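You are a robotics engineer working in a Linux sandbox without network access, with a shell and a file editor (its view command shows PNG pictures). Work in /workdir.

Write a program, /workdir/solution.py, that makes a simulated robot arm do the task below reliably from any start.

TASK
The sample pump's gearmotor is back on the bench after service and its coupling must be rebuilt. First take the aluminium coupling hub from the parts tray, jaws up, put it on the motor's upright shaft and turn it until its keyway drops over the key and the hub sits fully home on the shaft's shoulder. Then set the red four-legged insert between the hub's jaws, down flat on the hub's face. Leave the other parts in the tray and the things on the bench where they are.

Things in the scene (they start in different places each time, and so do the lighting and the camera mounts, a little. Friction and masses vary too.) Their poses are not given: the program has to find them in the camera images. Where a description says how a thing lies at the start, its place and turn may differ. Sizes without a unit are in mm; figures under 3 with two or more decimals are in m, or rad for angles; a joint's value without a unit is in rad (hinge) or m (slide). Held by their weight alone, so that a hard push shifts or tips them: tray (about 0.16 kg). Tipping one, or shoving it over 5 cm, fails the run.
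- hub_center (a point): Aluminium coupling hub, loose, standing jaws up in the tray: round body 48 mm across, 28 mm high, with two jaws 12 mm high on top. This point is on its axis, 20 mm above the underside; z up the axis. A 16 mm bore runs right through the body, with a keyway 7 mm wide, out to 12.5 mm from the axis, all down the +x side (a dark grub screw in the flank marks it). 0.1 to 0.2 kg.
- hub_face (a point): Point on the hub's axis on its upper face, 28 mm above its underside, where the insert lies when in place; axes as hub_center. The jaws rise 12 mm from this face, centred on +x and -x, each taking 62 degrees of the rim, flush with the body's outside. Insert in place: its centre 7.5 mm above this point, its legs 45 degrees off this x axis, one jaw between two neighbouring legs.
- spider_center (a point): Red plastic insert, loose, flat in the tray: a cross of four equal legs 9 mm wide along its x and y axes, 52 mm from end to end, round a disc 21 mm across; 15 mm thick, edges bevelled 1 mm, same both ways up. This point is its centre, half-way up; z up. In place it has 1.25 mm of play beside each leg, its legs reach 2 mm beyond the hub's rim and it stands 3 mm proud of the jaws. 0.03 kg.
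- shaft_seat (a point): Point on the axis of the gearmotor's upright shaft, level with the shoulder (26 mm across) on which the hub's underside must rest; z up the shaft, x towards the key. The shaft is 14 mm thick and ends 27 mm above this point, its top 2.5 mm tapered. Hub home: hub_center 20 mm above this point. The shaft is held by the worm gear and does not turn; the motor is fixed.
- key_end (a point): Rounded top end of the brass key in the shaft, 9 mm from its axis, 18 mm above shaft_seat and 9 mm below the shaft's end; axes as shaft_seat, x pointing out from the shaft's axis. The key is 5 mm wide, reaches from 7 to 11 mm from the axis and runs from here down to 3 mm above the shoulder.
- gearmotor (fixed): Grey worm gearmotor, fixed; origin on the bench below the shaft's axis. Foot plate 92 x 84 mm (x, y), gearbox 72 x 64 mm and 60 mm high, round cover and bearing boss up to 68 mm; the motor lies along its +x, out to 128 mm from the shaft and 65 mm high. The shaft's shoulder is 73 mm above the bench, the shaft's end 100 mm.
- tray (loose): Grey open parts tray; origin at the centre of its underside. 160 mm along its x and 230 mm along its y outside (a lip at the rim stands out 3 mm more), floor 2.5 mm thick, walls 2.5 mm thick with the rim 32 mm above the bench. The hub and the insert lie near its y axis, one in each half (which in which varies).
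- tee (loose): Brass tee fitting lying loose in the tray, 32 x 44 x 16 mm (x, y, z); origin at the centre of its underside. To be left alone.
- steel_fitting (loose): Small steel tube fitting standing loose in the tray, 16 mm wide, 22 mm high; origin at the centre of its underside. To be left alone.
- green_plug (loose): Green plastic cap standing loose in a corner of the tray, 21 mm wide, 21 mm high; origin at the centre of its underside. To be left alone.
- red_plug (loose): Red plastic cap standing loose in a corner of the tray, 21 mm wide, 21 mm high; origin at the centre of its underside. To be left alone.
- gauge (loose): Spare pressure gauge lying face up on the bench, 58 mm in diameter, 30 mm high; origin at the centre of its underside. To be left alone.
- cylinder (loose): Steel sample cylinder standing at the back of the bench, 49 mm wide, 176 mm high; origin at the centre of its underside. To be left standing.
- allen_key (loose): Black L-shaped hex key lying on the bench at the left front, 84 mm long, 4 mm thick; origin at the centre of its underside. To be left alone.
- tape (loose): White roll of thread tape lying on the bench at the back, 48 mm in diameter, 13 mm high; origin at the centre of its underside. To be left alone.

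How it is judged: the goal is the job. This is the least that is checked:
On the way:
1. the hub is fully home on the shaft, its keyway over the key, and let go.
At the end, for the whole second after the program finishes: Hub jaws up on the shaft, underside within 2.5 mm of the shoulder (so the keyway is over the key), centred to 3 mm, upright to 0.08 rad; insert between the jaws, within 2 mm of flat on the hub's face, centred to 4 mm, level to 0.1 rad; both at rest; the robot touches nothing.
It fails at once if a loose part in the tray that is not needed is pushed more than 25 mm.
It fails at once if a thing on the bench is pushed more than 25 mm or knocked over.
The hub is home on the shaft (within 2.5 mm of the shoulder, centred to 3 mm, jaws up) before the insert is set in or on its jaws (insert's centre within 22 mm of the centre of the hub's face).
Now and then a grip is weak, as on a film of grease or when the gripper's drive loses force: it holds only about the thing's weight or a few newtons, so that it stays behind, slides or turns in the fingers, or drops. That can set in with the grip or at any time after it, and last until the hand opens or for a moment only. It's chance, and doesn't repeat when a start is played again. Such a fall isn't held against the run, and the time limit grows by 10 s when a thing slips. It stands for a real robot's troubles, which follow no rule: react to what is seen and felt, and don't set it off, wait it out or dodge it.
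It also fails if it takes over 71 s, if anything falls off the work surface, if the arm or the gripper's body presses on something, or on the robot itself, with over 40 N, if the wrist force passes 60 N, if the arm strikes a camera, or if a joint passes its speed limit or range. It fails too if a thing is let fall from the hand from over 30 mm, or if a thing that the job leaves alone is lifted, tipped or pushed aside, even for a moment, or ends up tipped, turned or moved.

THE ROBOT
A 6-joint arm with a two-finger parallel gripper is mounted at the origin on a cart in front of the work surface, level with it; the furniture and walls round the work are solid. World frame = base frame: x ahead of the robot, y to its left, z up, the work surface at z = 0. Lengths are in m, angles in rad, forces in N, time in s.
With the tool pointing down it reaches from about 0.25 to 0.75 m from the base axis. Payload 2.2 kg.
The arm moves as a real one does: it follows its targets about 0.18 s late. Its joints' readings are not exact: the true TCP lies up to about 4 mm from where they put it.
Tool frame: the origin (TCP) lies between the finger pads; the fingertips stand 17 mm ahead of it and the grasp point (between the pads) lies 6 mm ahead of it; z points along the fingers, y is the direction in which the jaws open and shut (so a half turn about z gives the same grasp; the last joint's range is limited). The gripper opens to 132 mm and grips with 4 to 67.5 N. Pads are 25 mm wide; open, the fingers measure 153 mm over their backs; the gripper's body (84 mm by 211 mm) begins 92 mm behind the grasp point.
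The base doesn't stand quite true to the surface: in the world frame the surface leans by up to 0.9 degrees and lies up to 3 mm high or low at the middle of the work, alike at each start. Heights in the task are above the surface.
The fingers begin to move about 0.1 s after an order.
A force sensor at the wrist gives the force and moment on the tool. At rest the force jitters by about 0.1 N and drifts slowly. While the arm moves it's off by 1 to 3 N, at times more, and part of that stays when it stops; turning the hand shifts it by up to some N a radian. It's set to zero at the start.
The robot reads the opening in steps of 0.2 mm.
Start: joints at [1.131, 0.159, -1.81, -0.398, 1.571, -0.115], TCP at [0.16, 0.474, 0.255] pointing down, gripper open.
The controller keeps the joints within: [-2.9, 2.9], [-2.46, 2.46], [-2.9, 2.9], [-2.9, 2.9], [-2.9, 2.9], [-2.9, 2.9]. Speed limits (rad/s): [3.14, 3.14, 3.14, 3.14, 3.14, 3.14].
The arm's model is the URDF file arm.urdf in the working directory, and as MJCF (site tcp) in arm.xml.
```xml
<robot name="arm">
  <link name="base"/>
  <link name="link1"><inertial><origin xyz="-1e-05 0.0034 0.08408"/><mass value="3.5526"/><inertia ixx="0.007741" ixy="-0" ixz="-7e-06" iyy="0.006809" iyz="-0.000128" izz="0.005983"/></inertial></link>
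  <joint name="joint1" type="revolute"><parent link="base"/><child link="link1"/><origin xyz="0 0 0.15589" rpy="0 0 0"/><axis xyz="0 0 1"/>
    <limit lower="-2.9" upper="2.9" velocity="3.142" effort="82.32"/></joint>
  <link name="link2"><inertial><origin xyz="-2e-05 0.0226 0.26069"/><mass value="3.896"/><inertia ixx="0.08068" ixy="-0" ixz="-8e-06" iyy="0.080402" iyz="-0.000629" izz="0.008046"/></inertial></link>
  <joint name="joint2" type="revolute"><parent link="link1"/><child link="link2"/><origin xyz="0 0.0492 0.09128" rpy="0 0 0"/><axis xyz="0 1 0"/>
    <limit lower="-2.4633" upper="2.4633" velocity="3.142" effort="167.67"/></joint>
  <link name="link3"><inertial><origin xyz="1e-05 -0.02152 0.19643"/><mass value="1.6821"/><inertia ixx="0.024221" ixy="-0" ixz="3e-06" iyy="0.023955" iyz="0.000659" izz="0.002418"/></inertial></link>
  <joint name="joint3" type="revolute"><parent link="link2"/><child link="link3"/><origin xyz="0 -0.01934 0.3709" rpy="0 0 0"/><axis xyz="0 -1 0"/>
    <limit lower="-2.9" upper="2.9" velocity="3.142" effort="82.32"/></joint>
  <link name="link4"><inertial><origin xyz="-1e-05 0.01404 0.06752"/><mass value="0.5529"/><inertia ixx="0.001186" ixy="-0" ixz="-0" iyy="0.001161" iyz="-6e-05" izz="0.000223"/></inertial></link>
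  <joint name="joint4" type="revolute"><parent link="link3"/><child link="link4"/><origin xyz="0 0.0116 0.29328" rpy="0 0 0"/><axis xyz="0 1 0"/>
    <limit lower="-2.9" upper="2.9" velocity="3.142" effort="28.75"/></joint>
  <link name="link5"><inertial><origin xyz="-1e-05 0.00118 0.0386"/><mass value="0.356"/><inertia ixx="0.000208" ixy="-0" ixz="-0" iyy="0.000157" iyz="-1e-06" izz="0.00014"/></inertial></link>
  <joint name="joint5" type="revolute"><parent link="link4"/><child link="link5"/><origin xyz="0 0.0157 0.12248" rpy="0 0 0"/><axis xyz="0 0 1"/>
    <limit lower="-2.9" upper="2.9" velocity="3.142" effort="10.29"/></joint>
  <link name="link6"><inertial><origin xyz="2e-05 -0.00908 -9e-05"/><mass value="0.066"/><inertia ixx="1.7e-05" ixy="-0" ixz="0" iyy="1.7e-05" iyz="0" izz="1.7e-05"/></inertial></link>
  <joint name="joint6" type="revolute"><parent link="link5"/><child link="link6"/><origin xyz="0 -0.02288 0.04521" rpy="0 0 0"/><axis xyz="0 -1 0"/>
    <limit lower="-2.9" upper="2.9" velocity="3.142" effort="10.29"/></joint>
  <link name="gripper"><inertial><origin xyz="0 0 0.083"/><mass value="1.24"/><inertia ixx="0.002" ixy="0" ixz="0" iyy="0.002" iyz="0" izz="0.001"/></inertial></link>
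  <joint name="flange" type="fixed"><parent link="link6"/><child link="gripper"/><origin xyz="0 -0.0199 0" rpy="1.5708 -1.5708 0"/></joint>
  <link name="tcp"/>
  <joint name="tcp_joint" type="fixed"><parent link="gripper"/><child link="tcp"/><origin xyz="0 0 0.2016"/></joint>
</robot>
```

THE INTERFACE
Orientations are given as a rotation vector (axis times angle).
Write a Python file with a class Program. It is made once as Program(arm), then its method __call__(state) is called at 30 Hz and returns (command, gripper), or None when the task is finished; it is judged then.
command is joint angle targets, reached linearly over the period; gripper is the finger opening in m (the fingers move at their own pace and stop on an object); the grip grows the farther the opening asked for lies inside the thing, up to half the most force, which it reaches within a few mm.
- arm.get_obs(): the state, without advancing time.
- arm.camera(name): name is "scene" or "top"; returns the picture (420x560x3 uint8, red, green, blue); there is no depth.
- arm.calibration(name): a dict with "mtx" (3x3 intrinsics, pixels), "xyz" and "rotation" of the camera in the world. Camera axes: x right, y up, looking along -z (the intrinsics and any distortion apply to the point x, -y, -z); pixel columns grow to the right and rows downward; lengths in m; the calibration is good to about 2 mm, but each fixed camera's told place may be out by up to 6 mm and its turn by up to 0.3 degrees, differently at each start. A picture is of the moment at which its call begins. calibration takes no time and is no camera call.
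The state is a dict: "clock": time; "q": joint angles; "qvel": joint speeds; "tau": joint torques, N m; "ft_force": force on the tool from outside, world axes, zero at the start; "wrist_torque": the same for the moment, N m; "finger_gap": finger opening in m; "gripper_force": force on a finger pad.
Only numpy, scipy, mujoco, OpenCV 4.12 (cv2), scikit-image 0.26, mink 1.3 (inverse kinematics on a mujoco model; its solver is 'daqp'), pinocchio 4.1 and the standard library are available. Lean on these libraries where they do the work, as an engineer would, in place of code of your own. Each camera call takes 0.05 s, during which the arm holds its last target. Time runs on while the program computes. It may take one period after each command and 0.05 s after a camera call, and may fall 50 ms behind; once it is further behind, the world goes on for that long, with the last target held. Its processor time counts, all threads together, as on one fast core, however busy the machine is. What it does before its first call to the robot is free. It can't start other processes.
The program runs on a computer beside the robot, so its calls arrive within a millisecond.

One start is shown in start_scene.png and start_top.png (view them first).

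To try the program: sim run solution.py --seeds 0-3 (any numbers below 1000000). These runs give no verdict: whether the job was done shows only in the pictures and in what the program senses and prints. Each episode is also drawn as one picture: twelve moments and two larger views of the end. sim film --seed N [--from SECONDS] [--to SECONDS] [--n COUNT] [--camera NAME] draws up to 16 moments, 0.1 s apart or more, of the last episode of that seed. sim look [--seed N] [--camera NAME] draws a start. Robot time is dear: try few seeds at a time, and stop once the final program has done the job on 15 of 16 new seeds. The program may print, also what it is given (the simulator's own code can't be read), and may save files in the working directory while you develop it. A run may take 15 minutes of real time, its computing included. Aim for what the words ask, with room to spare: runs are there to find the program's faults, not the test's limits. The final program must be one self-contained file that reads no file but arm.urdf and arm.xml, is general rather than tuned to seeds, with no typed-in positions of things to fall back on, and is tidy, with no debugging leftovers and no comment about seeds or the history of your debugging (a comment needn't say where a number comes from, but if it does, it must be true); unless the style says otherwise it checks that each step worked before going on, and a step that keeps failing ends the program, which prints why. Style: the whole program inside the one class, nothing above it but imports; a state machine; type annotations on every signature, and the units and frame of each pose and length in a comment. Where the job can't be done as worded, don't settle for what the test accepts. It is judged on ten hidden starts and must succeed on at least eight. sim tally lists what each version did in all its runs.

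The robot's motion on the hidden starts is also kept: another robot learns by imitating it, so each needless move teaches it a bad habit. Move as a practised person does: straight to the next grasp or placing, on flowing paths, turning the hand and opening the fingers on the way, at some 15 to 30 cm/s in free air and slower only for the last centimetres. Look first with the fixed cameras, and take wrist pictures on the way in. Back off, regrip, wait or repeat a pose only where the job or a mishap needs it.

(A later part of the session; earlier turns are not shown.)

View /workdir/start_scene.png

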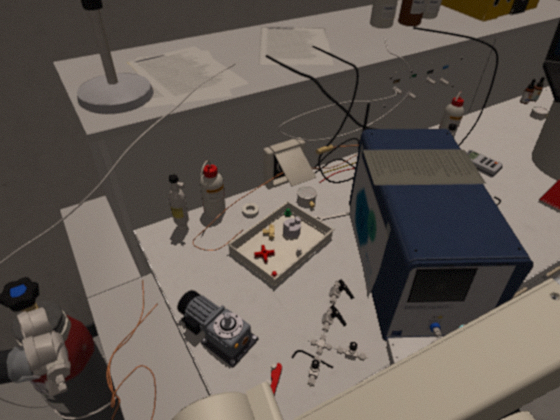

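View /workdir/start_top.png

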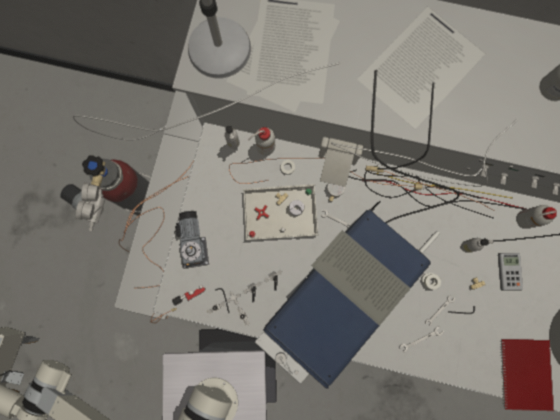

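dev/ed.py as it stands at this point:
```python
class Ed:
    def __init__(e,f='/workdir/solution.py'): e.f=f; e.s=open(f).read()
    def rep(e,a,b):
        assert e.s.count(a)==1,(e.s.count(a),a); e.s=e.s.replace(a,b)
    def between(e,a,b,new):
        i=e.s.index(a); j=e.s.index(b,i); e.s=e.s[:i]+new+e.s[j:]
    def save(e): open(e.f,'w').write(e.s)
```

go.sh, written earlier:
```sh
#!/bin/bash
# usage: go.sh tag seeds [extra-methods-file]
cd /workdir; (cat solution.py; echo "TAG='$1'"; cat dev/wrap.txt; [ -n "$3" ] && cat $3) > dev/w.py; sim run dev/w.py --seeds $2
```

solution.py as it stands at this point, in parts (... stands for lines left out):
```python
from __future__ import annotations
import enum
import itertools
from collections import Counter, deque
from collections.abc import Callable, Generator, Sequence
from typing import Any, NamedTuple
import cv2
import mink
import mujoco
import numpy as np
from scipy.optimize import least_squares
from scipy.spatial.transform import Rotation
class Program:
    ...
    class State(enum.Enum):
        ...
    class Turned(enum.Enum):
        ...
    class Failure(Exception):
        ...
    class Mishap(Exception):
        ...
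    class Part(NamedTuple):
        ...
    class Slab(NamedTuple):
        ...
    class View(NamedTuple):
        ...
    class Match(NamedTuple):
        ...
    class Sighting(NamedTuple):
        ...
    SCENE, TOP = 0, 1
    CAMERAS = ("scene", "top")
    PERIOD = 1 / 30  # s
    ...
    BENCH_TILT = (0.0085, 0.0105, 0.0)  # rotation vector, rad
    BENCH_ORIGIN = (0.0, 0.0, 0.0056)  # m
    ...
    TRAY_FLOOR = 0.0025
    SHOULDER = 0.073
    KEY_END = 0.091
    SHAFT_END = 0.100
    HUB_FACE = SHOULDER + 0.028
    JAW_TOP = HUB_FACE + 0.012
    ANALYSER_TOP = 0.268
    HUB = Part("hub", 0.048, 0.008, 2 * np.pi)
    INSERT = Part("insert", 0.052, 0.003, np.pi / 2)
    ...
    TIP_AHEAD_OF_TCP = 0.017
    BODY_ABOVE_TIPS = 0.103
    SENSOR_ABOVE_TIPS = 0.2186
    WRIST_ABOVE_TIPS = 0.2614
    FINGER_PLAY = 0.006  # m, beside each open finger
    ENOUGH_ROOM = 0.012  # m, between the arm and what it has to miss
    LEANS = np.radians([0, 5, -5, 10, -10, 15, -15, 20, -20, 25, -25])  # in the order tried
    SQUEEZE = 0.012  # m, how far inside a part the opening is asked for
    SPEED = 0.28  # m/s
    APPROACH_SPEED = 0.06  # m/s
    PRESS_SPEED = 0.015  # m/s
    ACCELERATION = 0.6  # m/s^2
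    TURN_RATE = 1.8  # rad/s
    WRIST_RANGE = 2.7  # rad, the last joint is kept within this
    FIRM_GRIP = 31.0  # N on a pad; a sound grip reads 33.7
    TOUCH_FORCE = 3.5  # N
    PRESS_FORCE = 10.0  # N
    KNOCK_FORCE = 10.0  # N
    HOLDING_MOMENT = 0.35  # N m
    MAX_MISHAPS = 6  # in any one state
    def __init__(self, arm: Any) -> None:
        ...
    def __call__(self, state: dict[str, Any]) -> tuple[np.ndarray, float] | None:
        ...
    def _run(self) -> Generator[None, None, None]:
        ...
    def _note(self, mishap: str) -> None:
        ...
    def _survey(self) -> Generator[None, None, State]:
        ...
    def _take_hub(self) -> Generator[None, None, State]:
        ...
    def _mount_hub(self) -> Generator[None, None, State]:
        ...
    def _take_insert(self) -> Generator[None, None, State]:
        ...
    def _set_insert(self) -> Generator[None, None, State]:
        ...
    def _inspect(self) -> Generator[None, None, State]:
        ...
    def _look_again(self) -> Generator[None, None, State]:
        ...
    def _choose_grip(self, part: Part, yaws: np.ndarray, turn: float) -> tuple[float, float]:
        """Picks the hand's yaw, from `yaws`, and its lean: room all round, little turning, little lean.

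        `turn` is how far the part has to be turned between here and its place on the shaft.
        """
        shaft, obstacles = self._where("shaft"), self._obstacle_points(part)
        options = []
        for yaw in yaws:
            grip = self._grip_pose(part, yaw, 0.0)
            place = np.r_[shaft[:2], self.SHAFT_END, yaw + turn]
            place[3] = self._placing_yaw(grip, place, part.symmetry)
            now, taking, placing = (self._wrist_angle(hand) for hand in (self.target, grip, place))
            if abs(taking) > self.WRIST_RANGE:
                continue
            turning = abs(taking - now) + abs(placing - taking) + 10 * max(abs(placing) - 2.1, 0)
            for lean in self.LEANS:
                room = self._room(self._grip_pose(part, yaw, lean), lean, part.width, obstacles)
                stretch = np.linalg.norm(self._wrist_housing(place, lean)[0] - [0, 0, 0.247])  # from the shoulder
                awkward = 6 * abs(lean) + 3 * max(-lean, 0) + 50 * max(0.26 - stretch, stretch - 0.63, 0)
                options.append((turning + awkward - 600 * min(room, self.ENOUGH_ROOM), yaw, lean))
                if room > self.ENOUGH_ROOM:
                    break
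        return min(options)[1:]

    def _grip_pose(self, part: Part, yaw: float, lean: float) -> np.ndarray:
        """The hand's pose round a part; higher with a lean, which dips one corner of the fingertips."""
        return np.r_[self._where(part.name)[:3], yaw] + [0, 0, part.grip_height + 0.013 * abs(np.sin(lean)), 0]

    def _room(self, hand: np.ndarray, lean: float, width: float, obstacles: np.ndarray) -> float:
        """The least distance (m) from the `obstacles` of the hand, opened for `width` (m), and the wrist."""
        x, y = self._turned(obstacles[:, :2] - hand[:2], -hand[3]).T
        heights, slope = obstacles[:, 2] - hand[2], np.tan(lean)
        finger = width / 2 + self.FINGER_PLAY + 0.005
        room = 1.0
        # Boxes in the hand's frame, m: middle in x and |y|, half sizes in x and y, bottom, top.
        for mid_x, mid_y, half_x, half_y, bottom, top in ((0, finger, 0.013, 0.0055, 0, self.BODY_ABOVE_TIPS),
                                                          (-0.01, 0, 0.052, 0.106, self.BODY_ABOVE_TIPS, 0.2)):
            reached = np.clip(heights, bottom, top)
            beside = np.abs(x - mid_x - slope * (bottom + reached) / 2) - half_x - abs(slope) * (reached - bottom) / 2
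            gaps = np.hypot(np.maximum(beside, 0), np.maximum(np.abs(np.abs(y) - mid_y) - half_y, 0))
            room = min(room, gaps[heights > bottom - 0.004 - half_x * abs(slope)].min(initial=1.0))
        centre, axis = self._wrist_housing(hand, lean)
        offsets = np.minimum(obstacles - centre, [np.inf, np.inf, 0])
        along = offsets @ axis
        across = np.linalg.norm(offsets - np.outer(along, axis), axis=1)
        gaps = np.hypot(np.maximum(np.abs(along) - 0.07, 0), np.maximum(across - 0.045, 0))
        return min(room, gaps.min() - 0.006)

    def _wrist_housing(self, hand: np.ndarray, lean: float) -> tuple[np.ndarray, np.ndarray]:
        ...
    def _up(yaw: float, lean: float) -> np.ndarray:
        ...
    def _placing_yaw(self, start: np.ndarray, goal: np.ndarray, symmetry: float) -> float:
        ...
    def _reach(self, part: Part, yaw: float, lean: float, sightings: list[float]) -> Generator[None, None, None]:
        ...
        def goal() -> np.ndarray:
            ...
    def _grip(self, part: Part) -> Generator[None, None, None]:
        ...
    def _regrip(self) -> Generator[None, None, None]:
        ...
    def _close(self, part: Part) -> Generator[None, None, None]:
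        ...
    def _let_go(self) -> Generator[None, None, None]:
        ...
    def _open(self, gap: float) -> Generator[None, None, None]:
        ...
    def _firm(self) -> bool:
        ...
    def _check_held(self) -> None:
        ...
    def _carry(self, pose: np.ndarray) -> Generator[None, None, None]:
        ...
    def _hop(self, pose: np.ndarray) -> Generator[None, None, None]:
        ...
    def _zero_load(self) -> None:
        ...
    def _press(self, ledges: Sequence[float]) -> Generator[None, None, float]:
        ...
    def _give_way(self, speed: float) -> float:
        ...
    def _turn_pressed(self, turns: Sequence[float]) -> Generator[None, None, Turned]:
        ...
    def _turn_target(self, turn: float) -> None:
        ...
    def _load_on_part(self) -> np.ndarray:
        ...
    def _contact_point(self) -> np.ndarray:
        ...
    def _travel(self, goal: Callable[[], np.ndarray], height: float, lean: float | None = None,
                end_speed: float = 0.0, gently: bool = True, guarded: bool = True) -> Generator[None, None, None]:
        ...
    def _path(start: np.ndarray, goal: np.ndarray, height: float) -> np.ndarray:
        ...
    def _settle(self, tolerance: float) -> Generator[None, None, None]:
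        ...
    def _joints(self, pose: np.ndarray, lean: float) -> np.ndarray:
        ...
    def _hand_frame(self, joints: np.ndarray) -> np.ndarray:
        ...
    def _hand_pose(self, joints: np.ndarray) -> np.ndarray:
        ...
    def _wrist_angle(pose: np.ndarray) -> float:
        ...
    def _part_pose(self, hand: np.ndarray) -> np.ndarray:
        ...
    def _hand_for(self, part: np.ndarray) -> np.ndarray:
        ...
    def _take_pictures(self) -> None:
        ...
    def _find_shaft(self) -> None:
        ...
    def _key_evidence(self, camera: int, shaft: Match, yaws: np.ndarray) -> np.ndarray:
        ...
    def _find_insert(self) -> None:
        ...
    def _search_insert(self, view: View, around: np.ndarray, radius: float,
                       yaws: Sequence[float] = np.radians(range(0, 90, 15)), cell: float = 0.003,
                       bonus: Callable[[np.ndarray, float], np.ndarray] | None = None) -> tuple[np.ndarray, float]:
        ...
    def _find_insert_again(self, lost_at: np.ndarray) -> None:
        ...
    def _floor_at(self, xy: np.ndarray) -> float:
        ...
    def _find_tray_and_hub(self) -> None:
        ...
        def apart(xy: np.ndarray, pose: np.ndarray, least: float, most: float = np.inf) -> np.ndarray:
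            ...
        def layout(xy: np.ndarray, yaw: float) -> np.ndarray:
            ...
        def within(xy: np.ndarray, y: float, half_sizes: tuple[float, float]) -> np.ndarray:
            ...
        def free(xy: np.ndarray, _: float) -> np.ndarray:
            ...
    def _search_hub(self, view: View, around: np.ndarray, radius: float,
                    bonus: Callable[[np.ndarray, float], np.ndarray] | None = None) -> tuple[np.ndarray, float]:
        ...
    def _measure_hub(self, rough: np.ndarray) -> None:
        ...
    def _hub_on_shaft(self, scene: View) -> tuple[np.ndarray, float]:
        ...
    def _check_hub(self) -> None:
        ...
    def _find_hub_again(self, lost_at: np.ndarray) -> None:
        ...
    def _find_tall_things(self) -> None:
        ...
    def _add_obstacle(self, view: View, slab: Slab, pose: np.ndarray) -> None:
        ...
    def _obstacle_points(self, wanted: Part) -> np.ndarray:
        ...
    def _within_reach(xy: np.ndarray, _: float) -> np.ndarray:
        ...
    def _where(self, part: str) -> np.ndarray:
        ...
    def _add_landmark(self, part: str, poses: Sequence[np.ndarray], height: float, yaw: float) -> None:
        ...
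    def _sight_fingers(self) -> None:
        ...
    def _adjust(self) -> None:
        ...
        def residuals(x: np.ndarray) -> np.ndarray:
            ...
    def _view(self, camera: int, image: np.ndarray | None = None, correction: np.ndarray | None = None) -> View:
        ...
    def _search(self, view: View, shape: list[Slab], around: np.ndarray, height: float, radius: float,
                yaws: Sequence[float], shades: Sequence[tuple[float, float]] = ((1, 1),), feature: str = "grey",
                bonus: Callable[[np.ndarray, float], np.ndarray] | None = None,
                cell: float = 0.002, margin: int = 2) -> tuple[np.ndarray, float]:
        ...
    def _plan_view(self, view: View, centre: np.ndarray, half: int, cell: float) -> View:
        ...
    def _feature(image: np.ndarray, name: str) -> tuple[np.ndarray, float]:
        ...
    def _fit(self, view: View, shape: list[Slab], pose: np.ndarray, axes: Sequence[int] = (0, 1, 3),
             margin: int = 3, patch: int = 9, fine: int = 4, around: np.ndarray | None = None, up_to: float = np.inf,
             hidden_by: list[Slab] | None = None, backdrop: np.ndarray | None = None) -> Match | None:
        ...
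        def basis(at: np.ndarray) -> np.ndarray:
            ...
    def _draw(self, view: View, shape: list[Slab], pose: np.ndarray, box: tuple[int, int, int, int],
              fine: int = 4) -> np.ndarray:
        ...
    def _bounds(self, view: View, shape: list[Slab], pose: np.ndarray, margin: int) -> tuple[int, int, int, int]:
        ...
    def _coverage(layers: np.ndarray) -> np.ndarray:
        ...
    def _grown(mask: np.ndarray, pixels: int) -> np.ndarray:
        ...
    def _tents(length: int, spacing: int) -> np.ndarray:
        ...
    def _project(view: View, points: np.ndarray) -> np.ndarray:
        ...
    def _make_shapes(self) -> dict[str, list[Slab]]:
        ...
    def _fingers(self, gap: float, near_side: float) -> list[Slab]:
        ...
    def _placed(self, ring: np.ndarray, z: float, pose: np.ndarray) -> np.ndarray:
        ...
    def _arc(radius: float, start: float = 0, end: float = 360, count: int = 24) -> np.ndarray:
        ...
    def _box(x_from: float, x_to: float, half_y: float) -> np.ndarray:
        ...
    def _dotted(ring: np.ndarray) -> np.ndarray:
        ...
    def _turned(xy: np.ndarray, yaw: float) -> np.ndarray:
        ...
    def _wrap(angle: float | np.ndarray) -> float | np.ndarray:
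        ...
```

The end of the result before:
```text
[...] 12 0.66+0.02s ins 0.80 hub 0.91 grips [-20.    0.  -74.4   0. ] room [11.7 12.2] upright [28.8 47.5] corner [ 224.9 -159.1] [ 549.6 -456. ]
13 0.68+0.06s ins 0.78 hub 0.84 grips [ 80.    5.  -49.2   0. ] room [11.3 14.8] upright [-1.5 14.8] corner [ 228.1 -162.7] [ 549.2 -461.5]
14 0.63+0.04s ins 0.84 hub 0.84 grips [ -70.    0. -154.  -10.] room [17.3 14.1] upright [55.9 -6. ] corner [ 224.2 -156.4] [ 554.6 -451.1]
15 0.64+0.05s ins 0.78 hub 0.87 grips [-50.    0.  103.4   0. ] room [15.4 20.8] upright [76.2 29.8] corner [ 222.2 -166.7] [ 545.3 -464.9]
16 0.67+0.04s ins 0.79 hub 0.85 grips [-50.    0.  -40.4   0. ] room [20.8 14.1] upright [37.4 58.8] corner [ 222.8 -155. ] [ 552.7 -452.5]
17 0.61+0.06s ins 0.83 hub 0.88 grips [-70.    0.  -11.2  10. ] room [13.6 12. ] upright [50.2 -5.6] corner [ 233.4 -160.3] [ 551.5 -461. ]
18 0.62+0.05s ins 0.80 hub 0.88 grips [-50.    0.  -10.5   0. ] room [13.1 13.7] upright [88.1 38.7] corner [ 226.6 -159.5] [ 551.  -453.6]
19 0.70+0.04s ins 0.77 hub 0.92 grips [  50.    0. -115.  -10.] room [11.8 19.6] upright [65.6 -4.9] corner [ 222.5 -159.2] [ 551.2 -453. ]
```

```bash
cd /workdir; python - <<'E'
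import sys; sys.path.insert(0,'dev')
from ed import Ed
e=Ed()
e.rep('''                options.append((turning + awkward - 600 * min(room, self.ENOUGH_ROOM), yaw, lean))
                if room > self.ENOUGH_ROOM:
                    break''','''                cramped = 15 * (np.maximum(1 - room / self.ENOUGH_ROOM, 0) ** 2).sum()
                options.append((turning + awkward + cramped, yaw, lean))
                if not cramped and lean >= 0:
                    break''')
e.rep('''obstacles: np.ndarray) -> float:
        """The least distance (m) from the `obstacles` of the hand, opened for `width` (m), and the wrist."""''','''obstacles: np.ndarray) -> np.ndarray:
        """Distances (m) from the `obstacles` of the fingers, opened for `width` (m), the body and the wrist."""''')
e.rep("        room = 1.0\n","        room = []\n")
e.rep("room = min(room, gaps[heights > bottom - 0.004 - half_x * abs(slope)].min(initial=1.0))","room.append(gaps[heights > bottom - 0.004 - half_x * abs(slope)].min(initial=1.0))")
e.rep("return min(room, gaps.min() - 0.006)","return np.array([*room, gaps.min() - 0.006])")
e.save()
E
dev/go.sh c 9-10; dev/go.sh c 0-1
```

```text
seed 9: ran (18.47 s, 0.57 s of it while the program computed)
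  peaks (forces smoothed over 0.04 s; joint_speed as a share of its limit): {'wrist_N': 16.64, 'joint_speed': 0.64}
  printed:
    data/run_c_0.08351.pkl
      grip hub [-20.  15.] [ 0.509 -0.214  0.002]
      9.6 stall z=72.9 dxy=[-0. -0.] dyaw=-0.0 load=[-5.66 -0.03  7.03  0.05  0.03  0.08] e=-0.1
      grip insert [-76.   0.] [ 0.5   -0.095  0.002]
      16.0 stall z=100.8 dxy=[ 0. -0.] dyaw=-135.0 load=[-2.71 -0.13  6.86 -0.01  0.15  0.01] e=-0.1
    17.0 s: the hub is home and the insert lies in its jaws
seed 10: ran (19.96 s, 0.62 s of it while the program computed)
  peaks (forces smoothed over 0.04 s; joint_speed as a share of its limit): {'wrist_N': 6.22, 'joint_speed': 0.64}
  printed:
    data/run_c_0.07380.pkl
      grip hub [20.  0.] [ 0.576 -0.171  0.002]
      9.9 stall z=73.0 dxy=[ 0. -0.] dyaw=0.0 load=[-1.37 -0.2   4.77  0.01 -0.06  0.01] e=-0.1
      grip insert [-137.  -20.] [ 0.501 -0.271  0.002]
      13.4 sag 10.6
      17.5 stall z=98.8 dxy=[0.1 0. ] dyaw=-135.0 load=[-0.35 -0.26  0.84  0.08 -0.05  0.02] e=0.0
    18.5 s: the hub is home and the insert lies in its jaws
seed 9 drawn, picture: /workdir/pics/film_33_9.png
seed 10 drawn, picture: /workdir/pics/film_33_10.png
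2 run
seed 0: ran (19.28 s, 0.65 s of it while the program computed)
  peaks (forces smoothed over 0.04 s; joint_speed as a share of its limit): {'wrist_N': 15.3, 'joint_speed': 0.45}
  printed:
    data/run_c_0.08697.pkl
      grip hub [-10.  15.] [ 0.528 -0.252  0.002]
      10.4 stall z=73.3 dxy=[-1.5  0.2] dyaw=0.0 load=[-2.67 -0.62  4.92 -0.02  0.06 -0.03] e=-0.1
      grip insert [72.  0.] [ 0.545 -0.142  0.002]
      16.8 stall z=100.9 dxy=[0. 0.] dyaw=45.0 load=[-1.72 -0.01  5.87  0.04  0.01  0.  ] e=0.1
    17.8 s: the hub is home and the insert lies in its jaws
seed 1: ran (36.43 s, 0.59 s of it while the program computed)
  peaks (forces smoothed over 0.04 s; joint_speed as a share of its limit): {'wrist_N': 8.96, 'joint_speed': 0.54}
  printed:
    data/run_c_0.10315.pkl
      grip hub [-60.   0.] [ 0.522 -0.098  0.002]
      8.9 stall z=72.9 dxy=[0. 0.] dyaw=0.0 load=[-0.71  0.25  5.64 -0.08  0.1  -0.  ] e=-0.1
      grip insert [23. 10.] [ 0.515 -0.225  0.002]
      12.7 sag 18.9
    12.8 s: SET_INSERT: the insert slipped out of the fingers
      grip insert [22. 10.] [ 0.51  -0.22   0.002]
      21.6 sag 14.1
    21.7 s: SET_INSERT: the insert slipped out of the fingers
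      grip insert [21. 10.] [ 0.505 -0.216  0.002]
      33.9 stall z=100.9 dxy=[ 0.  -0.1] dyaw=45.0 load=[-1.04 -0.13  4.25 -0.05  0.09 -0.01] e=-0.1
    35.0 s: the hub is home and the insert lies in its jaws
seed 0 drawn, picture: /workdir/pics/film_35_0.png
seed 1 drawn, picture: /workdir/pics/film_35_1.png
2 run
```

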